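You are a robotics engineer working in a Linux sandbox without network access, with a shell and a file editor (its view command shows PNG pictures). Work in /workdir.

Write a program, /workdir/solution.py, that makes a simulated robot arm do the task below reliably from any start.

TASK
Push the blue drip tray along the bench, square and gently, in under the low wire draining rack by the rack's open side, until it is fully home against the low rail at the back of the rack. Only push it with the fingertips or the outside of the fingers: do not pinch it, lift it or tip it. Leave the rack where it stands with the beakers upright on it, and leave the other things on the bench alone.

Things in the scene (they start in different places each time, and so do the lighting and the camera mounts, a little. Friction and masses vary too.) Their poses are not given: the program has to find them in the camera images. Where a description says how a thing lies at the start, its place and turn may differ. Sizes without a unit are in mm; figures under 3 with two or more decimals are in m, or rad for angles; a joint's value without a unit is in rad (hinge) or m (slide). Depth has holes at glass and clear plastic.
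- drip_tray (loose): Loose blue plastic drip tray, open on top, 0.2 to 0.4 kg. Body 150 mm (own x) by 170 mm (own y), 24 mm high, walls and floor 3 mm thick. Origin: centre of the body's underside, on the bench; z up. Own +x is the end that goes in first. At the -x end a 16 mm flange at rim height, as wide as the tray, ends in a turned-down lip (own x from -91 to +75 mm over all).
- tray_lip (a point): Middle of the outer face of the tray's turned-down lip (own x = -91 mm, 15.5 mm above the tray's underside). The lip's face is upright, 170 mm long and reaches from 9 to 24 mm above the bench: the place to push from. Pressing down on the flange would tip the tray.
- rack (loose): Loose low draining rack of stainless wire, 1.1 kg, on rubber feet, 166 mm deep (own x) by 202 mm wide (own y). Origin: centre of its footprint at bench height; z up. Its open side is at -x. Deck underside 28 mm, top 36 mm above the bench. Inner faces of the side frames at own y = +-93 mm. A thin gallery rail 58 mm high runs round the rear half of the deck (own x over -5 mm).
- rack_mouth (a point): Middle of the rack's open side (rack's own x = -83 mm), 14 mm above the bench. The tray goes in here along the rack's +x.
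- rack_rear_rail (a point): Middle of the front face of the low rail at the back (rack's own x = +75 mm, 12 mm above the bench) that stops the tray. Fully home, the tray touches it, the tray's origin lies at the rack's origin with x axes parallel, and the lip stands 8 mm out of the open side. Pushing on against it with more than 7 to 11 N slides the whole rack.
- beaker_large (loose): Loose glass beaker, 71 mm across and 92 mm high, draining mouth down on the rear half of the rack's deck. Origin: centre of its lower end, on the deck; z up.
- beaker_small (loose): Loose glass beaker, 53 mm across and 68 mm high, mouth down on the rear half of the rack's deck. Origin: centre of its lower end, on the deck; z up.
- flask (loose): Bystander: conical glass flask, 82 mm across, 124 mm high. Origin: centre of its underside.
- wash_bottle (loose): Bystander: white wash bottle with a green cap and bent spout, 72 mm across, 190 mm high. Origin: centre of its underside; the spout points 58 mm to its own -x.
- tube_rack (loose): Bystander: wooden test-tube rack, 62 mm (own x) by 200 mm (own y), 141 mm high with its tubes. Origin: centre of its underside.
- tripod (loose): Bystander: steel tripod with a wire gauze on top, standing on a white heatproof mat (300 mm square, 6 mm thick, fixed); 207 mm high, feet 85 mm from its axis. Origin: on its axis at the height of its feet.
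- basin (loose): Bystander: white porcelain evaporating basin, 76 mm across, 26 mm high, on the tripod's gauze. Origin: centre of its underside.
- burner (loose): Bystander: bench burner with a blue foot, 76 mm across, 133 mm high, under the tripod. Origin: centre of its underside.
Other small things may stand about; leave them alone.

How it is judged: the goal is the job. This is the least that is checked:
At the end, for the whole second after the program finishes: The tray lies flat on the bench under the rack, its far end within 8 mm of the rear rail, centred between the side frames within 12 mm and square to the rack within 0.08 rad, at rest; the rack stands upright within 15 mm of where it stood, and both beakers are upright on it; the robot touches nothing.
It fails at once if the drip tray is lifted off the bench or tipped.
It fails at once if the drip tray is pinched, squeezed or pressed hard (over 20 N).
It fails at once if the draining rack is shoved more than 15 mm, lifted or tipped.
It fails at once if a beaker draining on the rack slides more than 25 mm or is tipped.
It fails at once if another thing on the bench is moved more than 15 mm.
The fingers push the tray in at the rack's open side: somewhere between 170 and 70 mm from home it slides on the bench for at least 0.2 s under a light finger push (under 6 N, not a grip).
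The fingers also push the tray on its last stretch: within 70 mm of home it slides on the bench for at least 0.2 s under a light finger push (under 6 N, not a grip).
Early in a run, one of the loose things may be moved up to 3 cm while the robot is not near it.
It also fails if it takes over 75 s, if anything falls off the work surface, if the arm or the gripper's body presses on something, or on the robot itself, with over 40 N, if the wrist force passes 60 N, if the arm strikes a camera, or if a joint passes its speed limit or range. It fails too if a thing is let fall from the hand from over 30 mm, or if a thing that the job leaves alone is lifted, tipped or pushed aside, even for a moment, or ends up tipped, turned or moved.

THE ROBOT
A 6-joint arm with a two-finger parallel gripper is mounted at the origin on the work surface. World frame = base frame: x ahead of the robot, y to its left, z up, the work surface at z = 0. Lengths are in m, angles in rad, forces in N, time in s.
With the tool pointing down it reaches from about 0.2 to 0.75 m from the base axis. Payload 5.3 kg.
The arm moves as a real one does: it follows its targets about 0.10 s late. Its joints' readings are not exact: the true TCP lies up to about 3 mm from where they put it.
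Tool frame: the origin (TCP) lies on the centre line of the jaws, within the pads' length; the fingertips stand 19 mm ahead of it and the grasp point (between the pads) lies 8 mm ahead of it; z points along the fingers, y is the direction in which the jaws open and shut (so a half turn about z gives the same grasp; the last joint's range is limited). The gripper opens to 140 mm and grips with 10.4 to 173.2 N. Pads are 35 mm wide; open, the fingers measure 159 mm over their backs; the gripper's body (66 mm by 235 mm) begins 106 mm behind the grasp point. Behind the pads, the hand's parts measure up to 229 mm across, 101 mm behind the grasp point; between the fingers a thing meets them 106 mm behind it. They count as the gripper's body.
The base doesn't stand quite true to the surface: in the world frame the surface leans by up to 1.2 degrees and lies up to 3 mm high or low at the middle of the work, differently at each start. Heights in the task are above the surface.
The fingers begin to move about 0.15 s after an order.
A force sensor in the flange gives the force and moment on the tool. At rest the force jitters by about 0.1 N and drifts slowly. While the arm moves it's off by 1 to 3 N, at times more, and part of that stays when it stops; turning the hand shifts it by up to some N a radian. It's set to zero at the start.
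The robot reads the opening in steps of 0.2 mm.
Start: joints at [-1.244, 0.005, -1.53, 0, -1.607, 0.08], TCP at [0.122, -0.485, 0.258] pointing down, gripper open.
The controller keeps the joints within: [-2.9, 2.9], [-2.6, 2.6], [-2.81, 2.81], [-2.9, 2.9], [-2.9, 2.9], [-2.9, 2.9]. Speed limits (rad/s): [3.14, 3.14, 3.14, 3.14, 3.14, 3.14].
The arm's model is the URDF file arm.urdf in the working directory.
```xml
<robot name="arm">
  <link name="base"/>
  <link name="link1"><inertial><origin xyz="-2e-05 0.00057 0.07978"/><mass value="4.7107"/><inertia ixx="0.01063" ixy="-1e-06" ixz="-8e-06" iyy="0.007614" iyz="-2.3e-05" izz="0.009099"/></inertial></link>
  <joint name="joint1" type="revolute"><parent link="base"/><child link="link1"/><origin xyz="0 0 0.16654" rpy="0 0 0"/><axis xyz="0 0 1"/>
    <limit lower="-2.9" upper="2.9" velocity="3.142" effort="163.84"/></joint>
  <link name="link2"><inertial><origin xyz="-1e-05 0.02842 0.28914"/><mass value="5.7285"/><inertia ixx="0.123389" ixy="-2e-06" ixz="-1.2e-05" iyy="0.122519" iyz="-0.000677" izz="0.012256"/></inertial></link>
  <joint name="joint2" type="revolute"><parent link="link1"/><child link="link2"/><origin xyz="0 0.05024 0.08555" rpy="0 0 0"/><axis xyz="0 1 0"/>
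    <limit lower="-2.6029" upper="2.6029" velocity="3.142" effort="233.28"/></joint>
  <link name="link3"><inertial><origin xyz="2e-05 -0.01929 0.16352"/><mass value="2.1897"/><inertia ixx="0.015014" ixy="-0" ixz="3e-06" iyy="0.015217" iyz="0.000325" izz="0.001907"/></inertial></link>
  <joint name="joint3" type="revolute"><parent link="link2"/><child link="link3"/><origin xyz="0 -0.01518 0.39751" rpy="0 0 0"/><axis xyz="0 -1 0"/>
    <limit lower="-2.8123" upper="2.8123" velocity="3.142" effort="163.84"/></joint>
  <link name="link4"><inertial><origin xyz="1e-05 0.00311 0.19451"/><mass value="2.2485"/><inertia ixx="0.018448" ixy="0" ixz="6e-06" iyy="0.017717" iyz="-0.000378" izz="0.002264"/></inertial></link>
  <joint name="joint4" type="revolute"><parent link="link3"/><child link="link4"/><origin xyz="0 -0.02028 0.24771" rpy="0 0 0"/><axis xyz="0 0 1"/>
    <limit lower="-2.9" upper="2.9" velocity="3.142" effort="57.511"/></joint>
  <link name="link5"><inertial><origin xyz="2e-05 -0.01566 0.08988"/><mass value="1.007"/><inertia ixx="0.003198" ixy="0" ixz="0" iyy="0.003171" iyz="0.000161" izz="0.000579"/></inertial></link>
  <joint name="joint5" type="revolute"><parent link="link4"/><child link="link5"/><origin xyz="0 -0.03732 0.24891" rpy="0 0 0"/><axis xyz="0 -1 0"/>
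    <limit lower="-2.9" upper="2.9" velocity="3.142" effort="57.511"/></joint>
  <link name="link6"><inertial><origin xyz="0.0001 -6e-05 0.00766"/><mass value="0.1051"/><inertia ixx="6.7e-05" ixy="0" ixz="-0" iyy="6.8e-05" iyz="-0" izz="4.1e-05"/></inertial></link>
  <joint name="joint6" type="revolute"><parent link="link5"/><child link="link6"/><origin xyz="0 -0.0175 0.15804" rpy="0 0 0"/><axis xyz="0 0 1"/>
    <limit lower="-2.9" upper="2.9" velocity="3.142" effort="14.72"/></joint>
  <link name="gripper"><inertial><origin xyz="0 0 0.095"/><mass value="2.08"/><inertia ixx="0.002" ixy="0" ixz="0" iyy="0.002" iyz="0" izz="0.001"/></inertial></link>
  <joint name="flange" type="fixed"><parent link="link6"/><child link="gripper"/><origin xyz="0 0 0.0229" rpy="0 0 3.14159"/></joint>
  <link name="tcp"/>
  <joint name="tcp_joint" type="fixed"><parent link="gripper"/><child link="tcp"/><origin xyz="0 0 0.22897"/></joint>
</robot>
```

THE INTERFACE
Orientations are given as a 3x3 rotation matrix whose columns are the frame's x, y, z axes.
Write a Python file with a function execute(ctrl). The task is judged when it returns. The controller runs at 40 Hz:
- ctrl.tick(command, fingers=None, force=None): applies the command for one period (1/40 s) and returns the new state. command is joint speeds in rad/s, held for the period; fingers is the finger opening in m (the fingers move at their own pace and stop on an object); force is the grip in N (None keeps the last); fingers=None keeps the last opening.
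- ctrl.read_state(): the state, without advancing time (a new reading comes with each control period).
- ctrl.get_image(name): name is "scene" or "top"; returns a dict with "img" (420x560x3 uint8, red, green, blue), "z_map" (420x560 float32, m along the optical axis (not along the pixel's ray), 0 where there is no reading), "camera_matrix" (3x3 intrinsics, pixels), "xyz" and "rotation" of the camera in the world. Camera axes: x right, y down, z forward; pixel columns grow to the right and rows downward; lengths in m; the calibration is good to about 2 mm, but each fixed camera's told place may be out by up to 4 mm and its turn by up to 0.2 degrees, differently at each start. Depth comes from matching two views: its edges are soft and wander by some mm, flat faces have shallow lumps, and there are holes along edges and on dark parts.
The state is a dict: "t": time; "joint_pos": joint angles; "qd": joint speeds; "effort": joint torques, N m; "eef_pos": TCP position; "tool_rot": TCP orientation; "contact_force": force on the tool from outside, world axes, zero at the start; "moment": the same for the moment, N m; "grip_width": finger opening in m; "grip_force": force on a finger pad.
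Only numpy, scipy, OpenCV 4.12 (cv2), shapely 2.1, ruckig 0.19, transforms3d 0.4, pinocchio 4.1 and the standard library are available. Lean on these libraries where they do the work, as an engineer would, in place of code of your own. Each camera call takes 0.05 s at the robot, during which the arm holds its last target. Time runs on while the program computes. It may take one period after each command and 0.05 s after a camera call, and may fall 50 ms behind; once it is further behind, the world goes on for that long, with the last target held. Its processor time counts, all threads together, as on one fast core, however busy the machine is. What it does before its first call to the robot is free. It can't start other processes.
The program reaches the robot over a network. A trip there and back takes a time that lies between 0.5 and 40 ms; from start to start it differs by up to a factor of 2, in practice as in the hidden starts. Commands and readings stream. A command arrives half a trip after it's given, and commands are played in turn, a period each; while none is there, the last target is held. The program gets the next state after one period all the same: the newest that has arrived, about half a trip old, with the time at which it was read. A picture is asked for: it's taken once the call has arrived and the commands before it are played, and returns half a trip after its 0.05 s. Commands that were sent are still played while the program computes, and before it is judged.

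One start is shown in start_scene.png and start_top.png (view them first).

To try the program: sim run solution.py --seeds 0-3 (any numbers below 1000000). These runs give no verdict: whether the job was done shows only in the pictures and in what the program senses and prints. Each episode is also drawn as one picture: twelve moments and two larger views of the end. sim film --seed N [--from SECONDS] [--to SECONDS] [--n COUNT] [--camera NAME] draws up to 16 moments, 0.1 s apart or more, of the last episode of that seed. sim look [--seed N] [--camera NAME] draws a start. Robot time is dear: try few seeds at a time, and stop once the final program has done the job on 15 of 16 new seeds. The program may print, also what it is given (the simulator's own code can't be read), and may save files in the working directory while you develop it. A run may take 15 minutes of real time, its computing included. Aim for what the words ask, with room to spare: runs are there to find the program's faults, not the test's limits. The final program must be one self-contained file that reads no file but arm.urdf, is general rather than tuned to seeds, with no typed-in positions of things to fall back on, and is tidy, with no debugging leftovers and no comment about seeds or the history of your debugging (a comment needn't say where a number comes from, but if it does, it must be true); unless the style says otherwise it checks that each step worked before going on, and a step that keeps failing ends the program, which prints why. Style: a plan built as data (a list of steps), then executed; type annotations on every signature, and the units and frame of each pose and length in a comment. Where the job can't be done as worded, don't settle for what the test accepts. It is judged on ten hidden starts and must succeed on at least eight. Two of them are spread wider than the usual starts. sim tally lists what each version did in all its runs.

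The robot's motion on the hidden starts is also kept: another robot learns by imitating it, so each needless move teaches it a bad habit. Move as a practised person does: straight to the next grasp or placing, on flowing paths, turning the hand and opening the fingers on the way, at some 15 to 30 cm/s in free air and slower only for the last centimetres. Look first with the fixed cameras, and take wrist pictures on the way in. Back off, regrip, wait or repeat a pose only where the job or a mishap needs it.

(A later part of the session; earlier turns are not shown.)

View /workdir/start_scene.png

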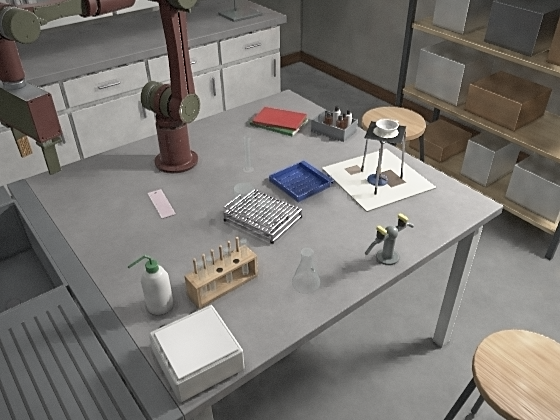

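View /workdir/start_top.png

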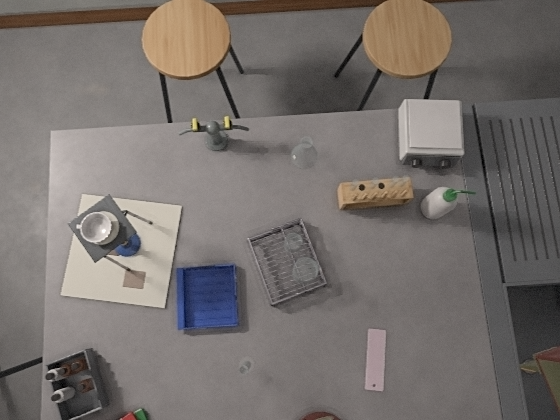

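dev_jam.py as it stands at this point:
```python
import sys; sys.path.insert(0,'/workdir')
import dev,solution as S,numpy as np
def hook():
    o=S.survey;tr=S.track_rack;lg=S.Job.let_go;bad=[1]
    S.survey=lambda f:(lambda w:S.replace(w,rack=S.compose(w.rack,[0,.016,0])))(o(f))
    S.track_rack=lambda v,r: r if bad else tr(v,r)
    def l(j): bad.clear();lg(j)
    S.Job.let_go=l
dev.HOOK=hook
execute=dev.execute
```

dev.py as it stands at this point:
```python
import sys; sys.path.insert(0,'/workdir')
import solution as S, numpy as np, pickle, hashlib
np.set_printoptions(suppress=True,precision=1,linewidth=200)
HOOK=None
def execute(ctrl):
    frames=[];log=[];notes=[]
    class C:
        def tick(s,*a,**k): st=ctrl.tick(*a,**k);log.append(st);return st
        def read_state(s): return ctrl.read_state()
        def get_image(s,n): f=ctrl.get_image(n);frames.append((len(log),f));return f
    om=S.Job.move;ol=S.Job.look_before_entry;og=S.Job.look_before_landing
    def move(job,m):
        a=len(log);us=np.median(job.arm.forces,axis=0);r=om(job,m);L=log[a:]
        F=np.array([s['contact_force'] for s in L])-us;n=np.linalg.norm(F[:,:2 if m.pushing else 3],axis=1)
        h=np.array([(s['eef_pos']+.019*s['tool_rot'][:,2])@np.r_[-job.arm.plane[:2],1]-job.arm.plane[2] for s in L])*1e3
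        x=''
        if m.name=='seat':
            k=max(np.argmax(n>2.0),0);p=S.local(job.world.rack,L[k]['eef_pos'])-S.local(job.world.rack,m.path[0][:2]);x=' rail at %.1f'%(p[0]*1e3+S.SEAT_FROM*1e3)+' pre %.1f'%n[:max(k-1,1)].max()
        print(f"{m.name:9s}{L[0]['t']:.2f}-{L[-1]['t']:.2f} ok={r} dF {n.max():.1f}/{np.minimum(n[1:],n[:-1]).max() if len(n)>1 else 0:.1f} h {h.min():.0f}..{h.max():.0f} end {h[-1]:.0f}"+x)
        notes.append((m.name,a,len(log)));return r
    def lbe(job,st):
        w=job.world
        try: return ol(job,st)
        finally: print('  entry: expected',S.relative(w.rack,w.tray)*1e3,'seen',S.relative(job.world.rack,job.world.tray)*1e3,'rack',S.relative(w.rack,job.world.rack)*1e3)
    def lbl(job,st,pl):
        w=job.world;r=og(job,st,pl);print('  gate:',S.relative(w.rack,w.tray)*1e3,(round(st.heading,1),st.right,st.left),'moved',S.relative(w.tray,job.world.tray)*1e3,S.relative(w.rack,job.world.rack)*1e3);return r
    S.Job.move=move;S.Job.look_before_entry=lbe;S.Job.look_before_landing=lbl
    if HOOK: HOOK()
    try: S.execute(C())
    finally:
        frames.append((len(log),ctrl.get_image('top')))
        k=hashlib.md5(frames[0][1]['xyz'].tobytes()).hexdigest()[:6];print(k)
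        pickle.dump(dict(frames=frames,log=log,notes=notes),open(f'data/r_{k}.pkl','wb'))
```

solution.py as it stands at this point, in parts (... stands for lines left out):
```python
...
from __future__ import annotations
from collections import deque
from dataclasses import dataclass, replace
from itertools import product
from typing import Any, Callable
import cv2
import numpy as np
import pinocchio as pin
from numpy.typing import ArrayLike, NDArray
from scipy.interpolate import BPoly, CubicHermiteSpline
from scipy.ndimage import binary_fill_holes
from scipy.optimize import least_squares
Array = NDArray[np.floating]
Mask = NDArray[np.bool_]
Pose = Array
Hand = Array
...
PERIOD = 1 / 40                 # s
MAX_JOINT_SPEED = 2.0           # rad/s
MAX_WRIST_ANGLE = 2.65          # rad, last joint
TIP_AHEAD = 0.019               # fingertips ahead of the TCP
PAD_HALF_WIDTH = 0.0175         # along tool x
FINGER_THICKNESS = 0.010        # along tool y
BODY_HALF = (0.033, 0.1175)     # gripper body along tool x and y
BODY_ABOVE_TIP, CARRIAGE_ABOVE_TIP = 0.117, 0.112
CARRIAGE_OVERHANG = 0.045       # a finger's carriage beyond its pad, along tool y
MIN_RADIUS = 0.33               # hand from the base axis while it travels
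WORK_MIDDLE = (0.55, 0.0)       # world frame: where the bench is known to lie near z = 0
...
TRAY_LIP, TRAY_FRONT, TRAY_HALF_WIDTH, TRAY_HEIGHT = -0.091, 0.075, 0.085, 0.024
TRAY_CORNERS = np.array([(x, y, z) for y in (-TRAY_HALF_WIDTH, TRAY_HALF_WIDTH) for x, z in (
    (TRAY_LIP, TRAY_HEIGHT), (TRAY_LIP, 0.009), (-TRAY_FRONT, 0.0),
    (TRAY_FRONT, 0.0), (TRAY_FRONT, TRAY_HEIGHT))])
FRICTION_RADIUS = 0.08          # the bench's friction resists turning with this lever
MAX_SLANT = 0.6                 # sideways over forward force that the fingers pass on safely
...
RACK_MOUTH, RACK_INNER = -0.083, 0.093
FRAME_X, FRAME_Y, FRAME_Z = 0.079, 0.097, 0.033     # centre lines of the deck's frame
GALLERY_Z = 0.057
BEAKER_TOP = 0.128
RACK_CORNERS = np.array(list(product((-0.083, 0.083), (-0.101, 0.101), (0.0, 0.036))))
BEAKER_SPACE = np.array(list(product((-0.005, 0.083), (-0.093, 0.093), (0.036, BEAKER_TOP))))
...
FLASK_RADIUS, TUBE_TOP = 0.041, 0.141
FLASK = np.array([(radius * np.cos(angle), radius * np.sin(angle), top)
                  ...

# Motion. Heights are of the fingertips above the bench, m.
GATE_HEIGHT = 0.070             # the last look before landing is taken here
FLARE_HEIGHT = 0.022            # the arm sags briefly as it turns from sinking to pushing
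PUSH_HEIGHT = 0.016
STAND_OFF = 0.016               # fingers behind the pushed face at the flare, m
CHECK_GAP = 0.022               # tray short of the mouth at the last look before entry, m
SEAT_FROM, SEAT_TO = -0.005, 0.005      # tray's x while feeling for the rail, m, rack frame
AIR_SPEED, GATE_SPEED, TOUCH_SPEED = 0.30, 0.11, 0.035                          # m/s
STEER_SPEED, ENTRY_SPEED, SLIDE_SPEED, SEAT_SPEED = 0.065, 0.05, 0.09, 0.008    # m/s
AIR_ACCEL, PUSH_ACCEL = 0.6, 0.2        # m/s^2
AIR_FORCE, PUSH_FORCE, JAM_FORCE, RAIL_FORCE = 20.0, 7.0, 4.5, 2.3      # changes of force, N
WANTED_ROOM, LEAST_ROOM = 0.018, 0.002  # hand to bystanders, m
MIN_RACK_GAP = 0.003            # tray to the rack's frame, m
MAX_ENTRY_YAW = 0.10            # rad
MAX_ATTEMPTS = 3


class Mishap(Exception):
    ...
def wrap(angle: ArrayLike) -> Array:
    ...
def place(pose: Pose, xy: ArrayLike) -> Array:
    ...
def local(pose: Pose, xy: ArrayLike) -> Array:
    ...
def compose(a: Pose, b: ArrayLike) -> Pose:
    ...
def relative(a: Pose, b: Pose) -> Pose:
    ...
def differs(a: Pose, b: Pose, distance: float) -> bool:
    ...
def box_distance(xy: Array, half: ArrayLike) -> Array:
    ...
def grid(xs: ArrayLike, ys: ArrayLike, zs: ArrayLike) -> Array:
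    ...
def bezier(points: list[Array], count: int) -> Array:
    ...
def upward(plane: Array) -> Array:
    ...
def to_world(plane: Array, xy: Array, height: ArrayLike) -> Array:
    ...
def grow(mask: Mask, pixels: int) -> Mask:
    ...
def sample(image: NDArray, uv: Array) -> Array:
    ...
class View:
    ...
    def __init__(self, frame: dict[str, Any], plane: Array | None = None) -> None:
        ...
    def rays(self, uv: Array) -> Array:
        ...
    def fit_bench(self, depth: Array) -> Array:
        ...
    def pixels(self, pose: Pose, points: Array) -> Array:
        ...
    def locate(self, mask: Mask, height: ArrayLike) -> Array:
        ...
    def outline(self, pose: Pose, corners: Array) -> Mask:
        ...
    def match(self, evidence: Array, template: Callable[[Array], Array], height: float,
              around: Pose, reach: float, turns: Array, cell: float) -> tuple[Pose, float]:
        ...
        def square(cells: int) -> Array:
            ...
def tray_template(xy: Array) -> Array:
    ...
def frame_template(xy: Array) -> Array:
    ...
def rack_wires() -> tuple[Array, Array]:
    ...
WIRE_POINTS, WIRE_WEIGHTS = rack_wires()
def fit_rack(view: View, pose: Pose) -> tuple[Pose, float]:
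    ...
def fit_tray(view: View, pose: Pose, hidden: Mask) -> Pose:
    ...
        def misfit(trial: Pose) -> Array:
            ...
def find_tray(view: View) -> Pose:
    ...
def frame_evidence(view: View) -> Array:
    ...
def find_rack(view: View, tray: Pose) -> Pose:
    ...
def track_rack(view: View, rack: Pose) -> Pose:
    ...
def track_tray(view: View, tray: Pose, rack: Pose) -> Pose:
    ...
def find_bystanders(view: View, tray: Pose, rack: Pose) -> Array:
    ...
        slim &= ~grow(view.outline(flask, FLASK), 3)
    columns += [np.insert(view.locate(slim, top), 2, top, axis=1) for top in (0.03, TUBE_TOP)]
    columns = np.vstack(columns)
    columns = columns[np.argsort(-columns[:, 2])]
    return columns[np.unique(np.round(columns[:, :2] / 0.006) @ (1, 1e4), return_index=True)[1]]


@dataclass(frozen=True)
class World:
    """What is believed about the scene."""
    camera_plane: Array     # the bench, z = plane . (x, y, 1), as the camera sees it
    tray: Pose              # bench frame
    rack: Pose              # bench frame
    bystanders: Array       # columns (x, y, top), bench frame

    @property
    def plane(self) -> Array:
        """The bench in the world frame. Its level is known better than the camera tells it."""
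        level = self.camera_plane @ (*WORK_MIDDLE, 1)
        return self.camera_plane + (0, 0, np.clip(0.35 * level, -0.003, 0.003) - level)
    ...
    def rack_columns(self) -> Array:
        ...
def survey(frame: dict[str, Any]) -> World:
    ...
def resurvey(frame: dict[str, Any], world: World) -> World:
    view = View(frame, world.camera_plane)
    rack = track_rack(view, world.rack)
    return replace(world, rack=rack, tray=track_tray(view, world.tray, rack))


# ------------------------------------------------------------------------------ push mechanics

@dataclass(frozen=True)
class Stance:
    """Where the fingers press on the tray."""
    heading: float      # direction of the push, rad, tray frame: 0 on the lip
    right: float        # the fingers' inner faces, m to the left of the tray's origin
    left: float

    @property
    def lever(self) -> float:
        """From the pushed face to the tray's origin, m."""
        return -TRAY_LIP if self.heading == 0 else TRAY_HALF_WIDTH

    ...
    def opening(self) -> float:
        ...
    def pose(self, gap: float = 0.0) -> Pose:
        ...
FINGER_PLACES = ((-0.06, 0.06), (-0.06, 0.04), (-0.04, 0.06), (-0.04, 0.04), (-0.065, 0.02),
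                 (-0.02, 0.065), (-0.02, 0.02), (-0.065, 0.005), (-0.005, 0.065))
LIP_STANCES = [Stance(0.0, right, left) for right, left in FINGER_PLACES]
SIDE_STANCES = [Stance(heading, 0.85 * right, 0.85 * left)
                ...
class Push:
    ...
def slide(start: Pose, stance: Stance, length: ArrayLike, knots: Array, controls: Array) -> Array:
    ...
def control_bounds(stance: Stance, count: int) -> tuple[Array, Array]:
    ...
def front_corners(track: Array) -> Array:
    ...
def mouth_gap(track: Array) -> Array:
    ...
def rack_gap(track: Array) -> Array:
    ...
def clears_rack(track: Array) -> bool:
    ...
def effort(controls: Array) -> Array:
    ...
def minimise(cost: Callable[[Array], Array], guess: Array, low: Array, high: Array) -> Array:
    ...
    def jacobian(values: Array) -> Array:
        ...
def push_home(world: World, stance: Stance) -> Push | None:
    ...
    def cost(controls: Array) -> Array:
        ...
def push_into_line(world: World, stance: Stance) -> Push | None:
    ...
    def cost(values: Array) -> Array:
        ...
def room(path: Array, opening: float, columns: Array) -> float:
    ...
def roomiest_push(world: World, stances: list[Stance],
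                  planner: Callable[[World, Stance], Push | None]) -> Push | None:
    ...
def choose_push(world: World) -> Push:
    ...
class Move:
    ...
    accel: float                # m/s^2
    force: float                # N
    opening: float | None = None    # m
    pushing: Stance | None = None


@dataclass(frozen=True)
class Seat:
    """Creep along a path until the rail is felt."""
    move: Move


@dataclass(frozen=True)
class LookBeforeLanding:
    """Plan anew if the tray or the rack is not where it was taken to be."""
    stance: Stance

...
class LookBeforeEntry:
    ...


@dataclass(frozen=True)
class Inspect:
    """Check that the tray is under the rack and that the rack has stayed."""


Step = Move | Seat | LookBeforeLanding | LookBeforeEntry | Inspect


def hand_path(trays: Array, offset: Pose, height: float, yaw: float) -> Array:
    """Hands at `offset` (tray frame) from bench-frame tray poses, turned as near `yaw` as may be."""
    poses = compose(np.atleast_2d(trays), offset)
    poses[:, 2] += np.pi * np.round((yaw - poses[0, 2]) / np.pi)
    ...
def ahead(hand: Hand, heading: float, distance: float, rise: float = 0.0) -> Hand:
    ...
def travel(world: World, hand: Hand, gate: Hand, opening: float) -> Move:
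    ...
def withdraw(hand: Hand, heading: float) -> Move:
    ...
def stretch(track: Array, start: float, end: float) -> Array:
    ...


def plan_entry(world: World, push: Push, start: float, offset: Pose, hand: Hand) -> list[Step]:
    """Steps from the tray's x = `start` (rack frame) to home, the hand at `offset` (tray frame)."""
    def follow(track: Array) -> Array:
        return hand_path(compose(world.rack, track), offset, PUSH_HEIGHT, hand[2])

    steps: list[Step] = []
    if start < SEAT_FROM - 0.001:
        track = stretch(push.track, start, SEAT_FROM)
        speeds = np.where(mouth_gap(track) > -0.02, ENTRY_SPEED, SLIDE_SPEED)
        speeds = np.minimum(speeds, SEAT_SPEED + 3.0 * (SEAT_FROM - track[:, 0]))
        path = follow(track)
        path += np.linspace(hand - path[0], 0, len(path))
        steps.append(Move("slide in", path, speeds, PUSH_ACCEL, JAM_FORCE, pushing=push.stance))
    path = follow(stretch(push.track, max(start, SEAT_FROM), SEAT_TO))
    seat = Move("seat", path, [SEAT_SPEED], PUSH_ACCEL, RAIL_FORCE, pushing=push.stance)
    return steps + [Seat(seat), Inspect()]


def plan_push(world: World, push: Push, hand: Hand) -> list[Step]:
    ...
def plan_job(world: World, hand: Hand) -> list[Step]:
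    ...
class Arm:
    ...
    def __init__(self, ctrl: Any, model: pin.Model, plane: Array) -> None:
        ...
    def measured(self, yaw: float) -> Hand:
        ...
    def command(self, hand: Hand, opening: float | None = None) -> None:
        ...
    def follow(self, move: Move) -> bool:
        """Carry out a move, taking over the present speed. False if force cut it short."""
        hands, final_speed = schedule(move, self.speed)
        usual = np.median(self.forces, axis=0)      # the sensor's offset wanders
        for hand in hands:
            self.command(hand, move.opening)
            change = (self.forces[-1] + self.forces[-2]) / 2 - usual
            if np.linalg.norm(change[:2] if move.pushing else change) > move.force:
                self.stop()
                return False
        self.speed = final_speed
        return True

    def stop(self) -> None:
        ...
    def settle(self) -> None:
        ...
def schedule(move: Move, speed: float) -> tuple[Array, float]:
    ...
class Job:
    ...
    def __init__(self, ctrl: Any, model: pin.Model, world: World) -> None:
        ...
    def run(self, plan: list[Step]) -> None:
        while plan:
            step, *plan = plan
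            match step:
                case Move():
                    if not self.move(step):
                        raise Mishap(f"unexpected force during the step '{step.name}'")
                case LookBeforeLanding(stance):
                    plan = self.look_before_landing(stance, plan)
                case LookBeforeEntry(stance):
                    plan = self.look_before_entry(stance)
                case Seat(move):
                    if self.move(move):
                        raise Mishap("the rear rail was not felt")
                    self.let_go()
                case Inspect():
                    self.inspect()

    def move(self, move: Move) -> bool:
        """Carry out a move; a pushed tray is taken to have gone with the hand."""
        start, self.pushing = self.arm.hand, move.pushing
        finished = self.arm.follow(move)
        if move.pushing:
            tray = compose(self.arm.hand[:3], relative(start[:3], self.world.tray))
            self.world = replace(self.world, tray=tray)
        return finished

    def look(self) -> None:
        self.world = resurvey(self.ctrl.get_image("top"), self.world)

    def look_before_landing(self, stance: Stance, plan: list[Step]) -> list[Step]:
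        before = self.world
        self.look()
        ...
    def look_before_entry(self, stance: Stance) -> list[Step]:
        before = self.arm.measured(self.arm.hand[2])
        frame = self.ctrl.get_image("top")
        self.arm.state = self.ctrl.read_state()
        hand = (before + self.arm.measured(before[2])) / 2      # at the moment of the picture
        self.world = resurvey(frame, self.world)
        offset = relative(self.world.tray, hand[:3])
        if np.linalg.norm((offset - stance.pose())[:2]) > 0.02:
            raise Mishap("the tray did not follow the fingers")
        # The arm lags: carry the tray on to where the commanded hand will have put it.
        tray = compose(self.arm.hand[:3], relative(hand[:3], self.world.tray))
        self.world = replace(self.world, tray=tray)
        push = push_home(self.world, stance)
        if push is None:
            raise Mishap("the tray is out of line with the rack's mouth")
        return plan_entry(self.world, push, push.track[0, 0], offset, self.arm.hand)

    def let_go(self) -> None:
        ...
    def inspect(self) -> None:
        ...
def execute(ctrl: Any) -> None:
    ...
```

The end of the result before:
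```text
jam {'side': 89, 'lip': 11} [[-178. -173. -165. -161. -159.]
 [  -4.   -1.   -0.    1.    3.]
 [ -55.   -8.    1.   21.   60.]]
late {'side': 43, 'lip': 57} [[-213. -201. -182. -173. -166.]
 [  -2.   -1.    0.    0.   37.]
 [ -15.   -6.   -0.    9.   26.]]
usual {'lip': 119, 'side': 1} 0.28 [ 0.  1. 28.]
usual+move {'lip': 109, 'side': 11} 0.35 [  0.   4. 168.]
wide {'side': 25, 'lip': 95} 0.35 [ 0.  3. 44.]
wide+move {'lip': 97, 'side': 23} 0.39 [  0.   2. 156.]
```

```bash
cd /workdir; cat > dev_late.py <<'E'
import sys; sys.path.insert(0,'/workdir')
import dev,solution as S,numpy as np
def hook():
    o=S.survey;tr=S.track_rack;n=[]
    S.survey=lambda f:(lambda w:S.replace(w,rack=S.compose(w.rack,[0.004,-.03,0.03])))(o(f))
    def t(v,r): n.append(1);return r if len(n)==1 else tr(v,r)
    S.track_rack=t
dev.HOOK=hook
execute=dev.execute
E
sim run dev_jam.py --seeds 5,2; sim run dev_late.py --seeds 3,0
```

```text
seed 5: ran (20.68 s)
  peaks (forces smoothed over 0.04 s; joint_speed as a share of its limit): {'wrist_N': 6.53, 'joint_speed': 0.6}
  printed:
    travel   0.09-3.44 ok=True dF 4.9/4.1 h 89..249 end 89
      gate: [-258.   -20.7 -297.6] (0.0, -0.06, 0.06) moved [-0.  0.  0.] [0. 0. 0.]
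    land     3.55-4.60 ok=True dF 4.3/3.7 h 14..77 end 14
    steer    4.62-6.38 ok=True dF 2.7/2.5 h 13..17 end 17
      entry: expected [-181.4   -6.8   17.9] seen [-181.2   -6.3    9.4] rack [0. 0. 0.]
    slide in 6.47-7.10 ok=False dF 6.1/5.5 h 17..17 end 17
    Backing off: unexpected force during the step 'slide in'.
    withdraw 7.12-7.92 ok=True dF 6.2/4.0 h 17..67 end 67
    travel   8.16-9.58 ok=True dF 6.6/5.4 h 70..124 end 92
      gate: [-159.5   13.6   22.3] (-1.6, -0.051, 0.051) moved [0. 0. 0.] [0. 0. 0.]
    land     9.68-10.73 ok=True dF 3.3/3.1 h 14..84 end 14
    shift    10.76-11.16 ok=True dF 1.7/0.9 h 14..17 end 17
    withdraw 11.18-11.98 ok=True dF 3.6/2.8 h 17..66 end 66
    travel   12.01-13.43 ok=True dF 6.5/6.2 h 67..122 end 90
      gate: [-160.    -0.7   11.9] (0.0, -0.06, 0.06) moved [0. 0. 0.] [0. 0. 0.]
    land     13.54-14.59 ok=True dF 3.9/3.2 h 17..80 end 17
    steer    14.62-14.82 ok=True dF 2.5/2.0 h 15..17 end 15
      entry: expected [-148.    -0.    -0.7] seen [-143.3    2.6   -2. ] rack [0. 0. 0.]
    slide in 14.92-17.02 ok=True dF 2.3/2.1 h 14..17 end 17
    seat     17.04-18.27 ok=True dF 1.0/0.7 h 17..17 end 17 rail at -5.0 pre 0.2
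    Backing off: the rear rail was not felt.
    withdraw 18.29-19.09 ok=True dF 3.1/2.8 h 16..68 end 68
    No plan: no push with room for the hand gets the tray in from [ 0. -0.  0.] (rack frame).
    Stopped: the job failed 3 times, for the reasons above.
    0afe5f
seed 2: ran (18.67 s, 0.07 s of it while the program computed)
  peaks (forces smoothed over 0.04 s; joint_speed as a share of its limit): {'wrist_N': 5.79, 'joint_speed': 0.54}
  printed:
    travel   0.09-2.57 ok=True dF 5.8/3.1 h 93..248 end 93
      gate: [-240.1   -2.9 -285.6] (0.0, -0.06, 0.06) moved [ 0. -0.  0.] [ 0. -0.  0.]
    land     2.67-3.72 ok=True dF 4.0/3.1 h 14..79 end 14
    steer    3.74-5.09 ok=True dF 1.9/1.7 h 13..17 end 17
      entry: expected [-178.6   -2.9  -11.3] seen [-178.2   -3.   -19. ] rack [ 0. -0.  0.]
    slide in 5.19-5.79 ok=False dF 6.7/5.9 h 16..17 end 17
    Backing off: unexpected force during the step 'slide in'.
    withdraw 5.82-6.62 ok=True dF 5.6/5.2 h 17..66 end 66
    travel   6.91-8.33 ok=True dF 5.0/4.3 h 70..122 end 90
      gate: [-158.9   12.4   40.5] (-1.6, -0.051, 0.051) moved [ 0. -0.  0.] [ 0. -0.  0.]
    land     8.43-9.48 ok=True dF 4.0/3.1 h 15..79 end 15
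    shift    9.51-9.91 ok=True dF 2.4/1.6 h 15..16 end 16
    withdraw 9.93-10.73 ok=True dF 2.9/2.5 h 16..66 end 66
    travel   10.76-12.18 ok=True dF 4.8/4.1 h 67..123 end 91
      gate: [-159.3   -1.7   28.5] (0.0, -0.06, 0.06) moved [-0.7 -4.9  2.9] [ 0. -0.  0.]
    land     12.28-13.33 ok=True dF 2.1/2.1 h 14..81 end 14
    steer    13.36-13.63 ok=True dF 2.3/1.4 h 13..15 end 15
      entry: expected [-147.9   -1.3    2.3] seen [-155.9   -6.1   -4.7] rack [ 0. -0.  0.]
    slide in 13.73-16.08 ok=True dF 1.9/1.6 h 16..17 end 16
    seat     16.11-16.26 ok=False dF 3.8/3.6 h 16..16 end 16 rail at -5.4 pre 0.7
    withdraw 16.28-17.08 ok=True dF 4.7/3.4 h 17..67 end 67
    The tray is home against the rear rail.
    29c4b2
seed 2 drawn, picture: /workdir/pics/film_34_2.png
seed 5 drawn, picture: /workdir/pics/film_34_5.png
2 run
seed 3: ran (20.53 s, 0.06 s of it while the program computed)
  peaks (forces smoothed over 0.04 s; joint_speed as a share of its limit): {'wrist_N': 4.84, 'joint_speed': 0.54}
  printed:
    travel   0.08-3.68 ok=True dF 3.8/3.1 h 88..253 end 88
      gate: [-260.8   35.3 -250.8] (0.0, -0.06, 0.06) moved [-0.  0.  0.] [-0.  0.  0.]
    land     3.77-4.83 ok=True dF 2.8/2.7 h 13..77 end 13
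    steer    4.85-6.55 ok=True dF 1.9/1.3 h 13..17 end 17
      entry: expected [-180.4    3.   -36.4] seen [-175.   -32.2  -11.9] rack [ -2.4  29.8 -28.8]
    Backing off: the tray is out of line with the rack's mouth.
    withdraw 6.70-7.45 ok=True dF 3.9/3.0 h 17..67 end 67
    travel   7.67-9.09 ok=True dF 3.8/3.7 h 70..123 end 89
      gate: [-175.1  -31.4   -8.1] (1.6, -0.051, 0.051) moved [-0.  0.  0.] [-0.  0.  0.]
    land     9.18-10.23 ok=True dF 2.4/2.3 h 16..79 end 16
    shift    10.26-10.98 ok=True dF 2.6/2.4 h 16..16 end 16
    withdraw 11.01-11.81 ok=True dF 3.7/3.4 h 16..67 end 67
    travel   11.83-13.26 ok=True dF 3.6/3.4 h 68..124 end 91
      gate: [-178.3    0.2   -3.6] (0.0, -0.06, 0.06) moved [-0.9  5.1 -8.1] [-0.  0.  0.]
    land     13.35-14.40 ok=True dF 3.5/3.1 h 14..81 end 14
    steer    14.43-14.65 ok=True dF 1.6/1.4 h 12..13 end 13
      entry: expected [-167.2    2.3   -2.2] seen [-163.4    3.8   -5.6] rack [-0.  0.  0.]
    slide in 14.74-17.24 ok=True dF 2.1/1.4 h 15..17 end 17
    seat     17.27-18.14 ok=False dF 3.5/2.9 h 16..17 end 17 rail at 0.7 pre 1.3
    withdraw 18.17-18.97 ok=True dF 4.2/3.5 h 16..68 end 68
    The tray is home against the rear rail.
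    af4a23
seed 0: ran (15.95 s, 0.12 s of it while the program computed)
  peaks (forces smoothed over 0.04 s; joint_speed as a share of its limit): {'wrist_N': 8.4, 'joint_speed': 0.57}
  printed:
    travel   0.21-2.73 ok=True dF 14.4/13.5 h 92..242 end 92
      gate: [-235.    60.2  116.4] (-1.6, -0.051, 0.051) moved [ 0. -0.  0.] [ 0. -0.  0.]
    land     2.83-3.88 ok=True dF 3.4/2.9 h 15..78 end 15
    shift    3.91-5.26 ok=True dF 2.1/1.7 h 15..16 end 16
    withdraw 5.28-6.08 ok=True dF 3.6/2.7 h 16..67 end 67
    travel   6.11-7.51 ok=True dF 11.2/11.2 h 68..120 end 91
      gate: [-229.8   -0.1    2.2] (0.0, -0.02, 0.065) moved [-1.7 -4.4 -8.6] [ -3.3  30.1 -31.2]
    land     7.61-8.73 ok=True dF 3.2/2.6 h 15..81 end 15
    steer    8.76-9.63 ok=True dF 1.8/1.7 h 13..17 end 17
      entry: expected [-183.2  -13.8   60.3] seen [-183.6  -16.5   47.5] rack [ 0. -0.  0.]
    slide in 9.74-12.82 ok=True dF 2.6/2.1 h 16..17 end 17
    seat     12.84-13.54 ok=False dF 6.8/5.1 h 16..17 end 16 rail at -1.4 pre 1.0
    withdraw 13.57-14.37 ok=True dF 7.8/7.7 h 16..68 end 68
    The tray is home against the rear rail.
    19479b
seed 0 drawn, picture: /workdir/pics/film_36_0.png
seed 3 drawn, picture: /workdir/pics/film_36_3.png
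2 run
```

```bash
cd /workdir; python3 - <<'E'
s=open('solution.py').read()
def sub(a,b):
    global s
    assert s.count(a)==1,(a,s.count(a));s=s.replace(a,b)
def rep(a,b,new):
    global s
    i=s.index(a);j=s.index(b,i);s=s[:i]+new+s[j:]
sub("SEAT_FROM, SEAT_TO = -0.005, 0.005      # tray's x while feeling for the rail, m, rack frame\n",
"SEAT_FROM, SEAT_TO = -0.005, 0.009      # tray's x while creeping to the rail, m, rack frame\nRAIL_WINDOW = 0.012             # a stop felt farther from home than this is a jam, m\n")
sub("20.0, 7.0, 4.5, 2.3","15.0, 7.0, 4.5, 2.3")
sub('''class Seat:
    """Creep along a path until the rail is felt."""
    move: Move
''','''class Seat:
    """Slide the tray in and creep on until the rail is felt."""
    moves: list[Move]
''')
sub("    steps: list[Step] = []\n    if start","    moves = []\n    if start")
sub('steps.append(Move("slide in"','moves.append(Move("slide in"')
sub('''    seat = Move("seat", path, [SEAT_SPEED], PUSH_ACCEL, RAIL_FORCE, pushing=push.stance)
    return steps + [Seat(seat), Inspect()]''','''    moves.append(Move("creep", path, [SEAT_SPEED], PUSH_ACCEL, RAIL_FORCE, pushing=push.stance))
    return [Seat(moves), Withdraw(), Inspect()]''')
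sub('''@dataclass(frozen=True)
class Inspect:''','''@dataclass(frozen=True)
class Withdraw:
    """Take the fingers off the tray, from wherever they stopped."""


@dataclass(frozen=True)
class Inspect:''')
sub("LookBeforeEntry | Inspect","LookBeforeEntry | Withdraw | Inspect")
sub('''                case Seat(move):
                    if self.move(move):
                        raise Mishap("the rear rail was not felt")
                    self.let_go()
''','''                case Seat(moves):
                    self.seat(moves)
                case Withdraw():
                    self.let_go()
''')
rep("    def move(self, move: Move)","    def look(self)",'''    def carry_tray(self, start: Hand, end: Hand) -> None:
        """Take the tray to have gone with the hand."""
        tray = compose(end[:3], relative(start[:3], self.world.tray))
        self.world = replace(self.world, tray=tray)

    def move(self, move: Move) -> bool:
        """Carry out a move. False if force cut it short."""
        start, self.pushing = self.arm.hand, move.pushing
        finished = self.arm.follow(move)
        if move.pushing:
            self.carry_tray(start, self.arm.hand)
        return finished

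    def seat(self, moves: list[Move]) -> None:
        stopped = not all(self.move(move) for move in moves)
        x, y, yaw = relative(self.world.rack, self.world.tray)
        if not stopped:
            self.world = replace(self.world, tray=compose(self.world.rack, (SEAT_FROM, y, yaw)))
            raise Mishap("the rear rail was not felt")
        if x < -RAIL_WINDOW:
            raise Mishap(f"the tray jammed {-1000 * x:.0f} mm short of home")

''')
rep("        self.world = resurvey(frame, self.world)\n        offset","        push = push_home(self.world",'''        self.carry_tray(self.arm.hand, hand)        # the arm lags behind its command
        self.world = resurvey(frame, self.world)
        offset = relative(self.world.tray, hand[:3])
        if np.linalg.norm((offset - stance.pose())[:2]) > 0.02:
            raise Mishap("the tray did not follow the fingers")
        self.carry_tray(hand, self.arm.hand)
''')
sub('''        usual = np.median(self.forces, axis=0)      # the sensor's offset wanders
        for hand in hands:
''','''        usual = np.median(self.forces, axis=0)
        for hand in hands:
            if not move.pushing:        # the sensor's offset shifts as the hand turns
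                usual = np.median(self.forces, axis=0)
''')
open('solution.py','w').write(s)
E
sed -i "s/m.name=='seat'/m.name=='creep'/" dev.py; sed -i "s/=='seat'/=='creep'/" a5.py
sim run dev_jam.py --seeds 5,2; sim run dev.py --seeds 100-107
```

```text
seed 5: ran (20.33 s)
  peaks (forces smoothed over 0.04 s; joint_speed as a share of its limit): {'wrist_N': 6.97, 'joint_speed': 0.6}
  printed:
    travel   0.09-3.44 ok=True dF 4.9/4.1 h 89..249 end 89
      gate: [-258.   -20.7 -297.6] (0.0, -0.06, 0.06) moved [-0.  0.  0.] [0. 0. 0.]
    land     3.55-4.60 ok=True dF 4.3/3.7 h 14..77 end 14
    steer    4.62-6.38 ok=True dF 2.7/2.5 h 13..17 end 17
      entry: expected [-181.4   -6.8   17.9] seen [-181.7   -6.4    9.2] rack [0. 0. 0.]
    slide in 6.47-7.10 ok=False dF 6.2/5.3 h 17..17 end 17
    Backing off: the tray jammed 158 mm short of home.
    withdraw 7.12-7.92 ok=True dF 6.2/3.9 h 17..67 end 67
    travel   8.16-9.58 ok=True dF 6.6/5.4 h 70..124 end 92
      gate: [-160.    13.9   20.5] (-1.6, -0.051, 0.051) moved [0. 0. 0.] [0. 0. 0.]
    land     9.68-10.73 ok=True dF 3.3/3.1 h 14..84 end 14
    shift    10.76-11.16 ok=True dF 1.1/0.9 h 14..17 end 17
    withdraw 11.18-11.98 ok=True dF 3.6/2.8 h 17..66 end 66
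    travel   12.01-13.43 ok=True dF 6.4/6.2 h 67..122 end 90
      gate: [-160.6   -0.7   11.3] (0.0, -0.06, 0.06) moved [0. 0. 0.] [0. 0. 0.]
    land     13.54-14.59 ok=True dF 3.9/3.2 h 17..80 end 17
    steer    14.62-14.82 ok=True dF 1.6/1.6 h 15..17 end 15
      entry: expected [-148.6   -0.    -0.6] seen [-148.6    2.5    0.1] rack [0. 0. 0.]
    slide in 14.92-17.12 ok=True dF 2.2/2.0 h 14..17 end 17
    creep    17.14-17.92 ok=False dF 6.4/4.9 h 17..17 end 17 rail at 0.9 pre 0.7
    withdraw 17.94-18.74 ok=True dF 7.5/5.5 h 16..68 end 68
    The tray is home against the rear rail.
    0afe5f
seed 2: ran (19.33 s)
  peaks (forces smoothed over 0.04 s; joint_speed as a share of its limit): {'wrist_N': 5.83, 'joint_speed': 0.54}
  printed:
    travel   0.09-2.57 ok=True dF 5.8/3.1 h 93..248 end 93
      gate: [-240.1   -2.9 -285.6] (0.0, -0.06, 0.06) moved [ 0. -0.  0.] [ 0. -0.  0.]
    land     2.67-3.72 ok=True dF 4.0/3.1 h 14..79 end 14
    steer    3.74-5.09 ok=True dF 1.9/1.7 h 13..17 end 17
      entry: expected [-178.6   -2.9  -11.3] seen [-182.1   -3.3  -16.2] rack [ 0. -0.  0.]
    slide in 5.19-5.79 ok=False dF 6.4/5.9 h 16..17 end 17
    Backing off: the tray jammed 158 mm short of home.
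    withdraw 5.82-6.62 ok=True dF 5.7/5.1 h 17..66 end 66
    travel   6.84-8.24 ok=True dF 5.8/4.5 h 70..122 end 90
      gate: [-159.8   12.5   36.9] (-1.6, -0.051, 0.051) moved [ 0. -0.  0.] [ 0. -0.  0.]
    land     8.34-9.39 ok=True dF 3.5/3.4 h 15..79 end 15
    shift    9.42-9.82 ok=True dF 1.8/1.3 h 15..16 end 16
    withdraw 9.84-10.64 ok=True dF 3.1/2.8 h 16..66 end 66
    travel   10.67-12.09 ok=True dF 4.6/4.4 h 67..123 end 91
      gate: [-160.5   -1.5   24.4] (0.0, -0.06, 0.06) moved [-0.4 -4.7 -2.5] [ 0. -0.  0.]
    land     12.19-13.24 ok=True dF 2.8/2.3 h 14..81 end 14
    steer    13.27-13.52 ok=True dF 1.1/0.7 h 13..15 end 15
      entry: expected [-148.8   -1.1    2.3] seen [-149.7   -6.1    2.8] rack [ 0. -0.  0.]
    slide in 13.62-15.84 ok=True dF 2.2/1.9 h 16..17 end 16
    creep    15.87-16.92 ok=False dF 3.6/2.7 h 16..17 end 17 rail at 1.5 pre 1.9
    withdraw 16.94-17.74 ok=True dF 3.9/3.5 h 17..67 end 67
    The tray is home against the rear rail.
    29c4b2
seed 2 drawn, picture: /workdir/pics/film_38_2.png
seed 5 drawn, picture: /workdir/pics/film_38_5.png
2 run
seed 100: ran (11.6 s)
  peaks (forces smoothed over 0.04 s; joint_speed as a share of its limit): {'wrist_N': 6.72, 'joint_speed': 0.29}
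  printed:
    travel   0.08-3.43 ok=True dF 5.9/5.1 h 91..235 end 91
      gate: [-225.7    5.3  263.2] (0.0, -0.06, 0.06) moved [0. 0. 0.] [0. 0. 0.]
    land     3.53-4.58 ok=True dF 3.8/3.3 h 18..79 end 18
    steer    4.61-5.66 ok=True dF 2.4/2.0 h 13..17 end 16
      entry: expected [-180.2    4.1   20.5] seen [-176.9    6.1   14.2] rack [0. 0. 0.]
    slide in 5.75-8.53 ok=True dF 1.6/1.3 h 15..19 end 16
    creep    8.55-9.20 ok=False dF 6.1/4.9 h 16..16 end 16 rail at -0.8 pre 0.8
    withdraw 9.22-10.03 ok=True dF 6.7/6.2 h 16..68 end 68
    The tray is home against the rear rail.
    a06ea1
seed 101: ran (10.96 s)
  peaks (forces smoothed over 0.04 s; joint_speed as a share of its limit): {'wrist_N': 3.92, 'joint_speed': 0.3}
  printed:
    travel   0.09-2.39 ok=True dF 6.0/3.7 h 92..245 end 92
      gate: [-250.8   22.8  -88. ] (0.0, -0.06, 0.06) moved [0. 0. 0.] [0. 0. 0.]
    land     2.49-3.54 ok=True dF 3.2/2.1 h 18..78 end 18
    steer    3.57-4.84 ok=True dF 2.6/1.7 h 14..18 end 16
      entry: expected [-181.     3.   -16.9] seen [-180.     3.1  -16.3] rack [0. 0. 0.]
    slide in 4.95-7.78 ok=True dF 2.2/1.8 h 16..17 end 16
    creep    7.80-8.55 ok=False dF 3.8/2.7 h 16..17 end 17 rail at -0.1 pre 1.0
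    withdraw 8.57-9.38 ok=True dF 3.7/3.2 h 16..68 end 68
    The tray is home against the rear rail.
    2f13f6
seed 102: ran (11.91 s)
  peaks (forces smoothed over 0.04 s; joint_speed as a share of its limit): {'wrist_N': 5.68, 'joint_speed': 0.3}
  printed:
    travel   0.09-3.64 ok=True dF 4.6/3.0 h 91..249 end 91
      gate: [-236.1   -2.2   39.2] (0.0, -0.06, 0.06) moved [0. 0. 0.] [0. 0. 0.]
    land     3.75-4.80 ok=True dF 3.5/3.3 h 16..77 end 16
    steer    4.83-5.80 ok=True dF 1.5/1.3 h 14..17 end 17
      entry: expected [-178.9   -0.1    4. ] seen [-181.1    0.5    0.5] rack [0. 0. 0.]
    slide in 5.90-8.75 ok=True dF 1.7/1.3 h 16..17 end 17
    creep    8.78-9.50 ok=False dF 3.8/3.6 h 16..17 end 16 rail at 0.2 pre 1.0
    withdraw 9.53-10.32 ok=True dF 5.2/4.2 h 16..67 end 67
    The tray is home against the rear rail.
    f0833f
seed 103: ran (10.86 s, 0.07 s of it while the program computed)
  peaks (forces smoothed over 0.04 s; joint_speed as a share of its limit): {'wrist_N': 3.79, 'joint_speed': 0.22}
  printed:
    travel   0.17-2.89 ok=True dF 3.6/2.9 h 92..249 end 92
      gate: [-231.   -22.6  104. ] (0.0, -0.02, 0.065) moved [ 0. -0.  0.] [ 0. -0.  0.]
    land     2.99-4.04 ok=True dF 2.5/2.3 h 14..79 end 14
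    steer    4.07-4.97 ok=True dF 1.7/1.2 h 13..17 end 17
      entry: expected [-182.7   -7.    63.7] seen [-177.5   -9.3   74.2] rack [ 0. -0.  0.]
    slide in 5.08-8.00 ok=True dF 1.7/1.2 h 16..17 end 16
    creep    8.03-8.45 ok=False dF 4.1/3.6 h 16..17 end 17 rail at -3.2 pre 0.8
    withdraw 8.47-9.28 ok=True dF 3.7/3.1 h 17..68 end 68
    The tray is home against the rear rail.
    fd6977
seed 104: ran (12.04 s, 0.05 s of it while the program computed)
  peaks (forces smoothed over 0.04 s; joint_speed as a share of its limit): {'wrist_N': 6.12, 'joint_speed': 0.31}
  printed:
    travel   0.14-3.64 ok=True dF 5.2/3.4 h 89..241 end 89
      gate: [-247.5   14.9  -56.8] (0.0, -0.06, 0.06) moved [-0.  0.  0.] [-0.  0.  0.]
    land     3.75-4.80 ok=True dF 4.2/3.7 h 13..77 end 13
    steer    4.83-6.05 ok=True dF 1.6/1.5 h 13..17 end 17
      entry: expected [-177.8    1.7   -8. ] seen [-178.3    1.8   -6.6] rack [-0.  0.  0.]
    slide in 6.15-8.93 ok=True dF 2.2/1.8 h 16..17 end 16
    creep    8.95-9.62 ok=False dF 4.9/3.6 h 16..16 end 16 rail at -0.6 pre 0.7
    withdraw 9.65-10.45 ok=True dF 5.7/5.4 h 16..67 end 67
    The tray is home against the rear rail.
    faf118
seed 105: ran (12.27 s)
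  peaks (forces smoothed over 0.04 s; joint_speed as a share of its limit): {'wrist_N': 7.22, 'joint_speed': 0.29}
  printed:
    travel   0.08-3.76 ok=True dF 3.9/3.1 h 88..235 end 88
      gate: [-245.1  -15.3   31.2] (0.0, -0.06, 0.06) moved [0. 0. 0.] [0. 0. 0.]
    land     3.85-4.90 ok=True dF 3.3/2.8 h 16..78 end 16
    steer    4.92-6.08 ok=True dF 2.1/1.9 h 12..17 end 17
      entry: expected [-179.4   -2.2    9.4] seen [-183.8   -2.8   -0.2] rack [0. 0. 0.]
    slide in 6.17-9.07 ok=True dF 2.1/1.5 h 16..17 end 17
    creep    9.09-9.87 ok=False dF 5.6/4.4 h 17..17 end 17 rail at 0.6 pre 1.2
    withdraw 9.89-10.69 ok=True dF 6.4/6.3 h 17..68 end 68
    The tray is home against the rear rail.
    93c9a1
seed 106: ran (11.5 s)
  peaks (forces smoothed over 0.04 s; joint_speed as a share of its limit): {'wrist_N': 4.84, 'joint_speed': 0.36}
  printed:
    travel   0.08-3.26 ok=True dF 4.9/4.4 h 89..249 end 89
      gate: [-224.7  -19.5 -202.4] (0.0, -0.06, 0.06) moved [-0.  0.  0.] [-0.  0.  0.]
    land     3.36-4.41 ok=True dF 2.6/1.8 h 14..77 end 14
    steer    4.43-5.38 ok=True dF 2.4/2.0 h 14..17 end 17
      entry: expected [-178.7   -8.2   -8.1] seen [-177.7   -8.7  -21.3] rack [-0.  0.  0.]
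    slide in 5.47-8.32 ok=True dF 1.9/1.4 h 16..17 end 16
    creep    8.35-9.10 ok=False dF 3.9/3.0 h 16..16 end 16 rail at 0.0 pre 0.8
    withdraw 9.12-9.93 ok=True dF 4.2/4.0 h 16..67 end 67
    The tray is home against the rear rail.
    6c4e8c
seed 107: ran (12.16 s)
  peaks (forces smoothed over 0.04 s; joint_speed as a share of its limit): {'wrist_N': 6.29, 'joint_speed': 0.29}
  printed:
    travel   0.08-3.41 ok=True dF 5.5/5.2 h 89..234 end 89
      gate: [-243.   -23.2  313.6] (0.0, -0.06, 0.06) moved [0. 0. 0.] [0. 0. 0.]
    land     3.50-4.55 ok=True dF 3.4/2.1 h 18..79 end 18
    steer    4.58-6.10 ok=True dF 1.7/1.6 h 13..17 end 16
      entry: expected [-180.4   -1.3   25.5] seen [-172.9   -0.9   17.1] rack [0. 0. 0.]
    slide in 6.19-8.89 ok=True dF 2.0/1.5 h 16..17 end 16
    creep    8.92-9.77 ok=False dF 5.4/4.5 h 16..17 end 17 rail at 0.9 pre 0.8
    withdraw 9.79-10.59 ok=True dF 6.1/6.0 h 17..68 end 68
    The tray is home against the rear rail.
    e576d8
seed 100 drawn, picture: /workdir/pics/film_46_100.png
seed 101 drawn, picture: /workdir/pics/film_46_101.png
seed 102 drawn, picture: /workdir/pics/film_46_102.png
seed 103 drawn, picture: /workdir/pics/film_46_103.png
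seed 104 drawn, picture: /workdir/pics/film_46_104.png
seed 105 drawn, picture: /workdir/pics/film_46_105.png
seed 106 drawn, picture: /workdir/pics/film_46_106.png
seed 107 drawn, picture: /workdir/pics/film_46_107.png
8 run
```

```bash
cd /workdir; cat > chk.py <<'E'
import solution as S,pickle,numpy as np,cv2,sys
np.set_printoptions(suppress=True,linewidth=200,precision=1)
T=[]
for k in sys.argv[1:]:
    d=pickle.load(open(f'data/r_{k}.pkl','rb'));f0=d['frames'][0][1];w=S.survey(f0);f=d['frames'][-1][1];v=S.View(f,w.camera_plane)
    rk,c=S.fit_rack(v,w.rack);print(k,'rack shift',S.relative(w.rack,rk)*1e3,round(c,2))
    ax=np.arange(-.13,.13,.001);X,Y=np.meshgrid(ax,ax)
    uv=v.pixels(w.rack,np.stack([X,Y,X*0+.024],-1)).astype('f4');o=cv2.remap(f['img'][...,::-1].copy(),uv,None,cv2.INTER_CUBIC)
    for q in [(-.091,-.085),(.075,-.085),(.075,.085),(-.091,.085)]: cv2.circle(o,(round((q[0]+.13)*1e3),round((q[1]+.13)*1e3)),2,(0,255,255),-1)
    df=np.clip(cv2.absdiff(f['img'],f0['img']).astype(int)*4,0,255).astype('u1')[110:370,30:530,::-1]
    T.append(np.hstack([o[:260,:260],df]))
T+=[T[0]*0]*(len(T)%2)
cv2.imwrite('pics/h.png',np.vstack([np.hstack(T[i:i+2]) for i in range(0,len(T),2)]))
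E
python3 chk.py a06ea1 2f13f6 f0833f fd6977 faf118 93c9a1 6c4e8c e576d8
```

View /workdir/pics/h.png

```text
a06ea1 rack shift [ 0.9 -0.   0. ] 0.54
2f13f6 rack shift [0. 0. 0.] 0.0
f0833f rack shift [ 0.6 -0.   7.2] 0.72
fd6977 rack shift [ 0. -0.  0.] 0.0
faf118 rack shift [ 1.5 -0.3 -4.8] 0.57
93c9a1 rack shift [1.2 0.9 9.6] 0.55
6c4e8c rack shift [ 0.9 -0.3  2.4] 0.61
e576d8 rack shift [ 0.6 -0.  -2.4] 0.58
```

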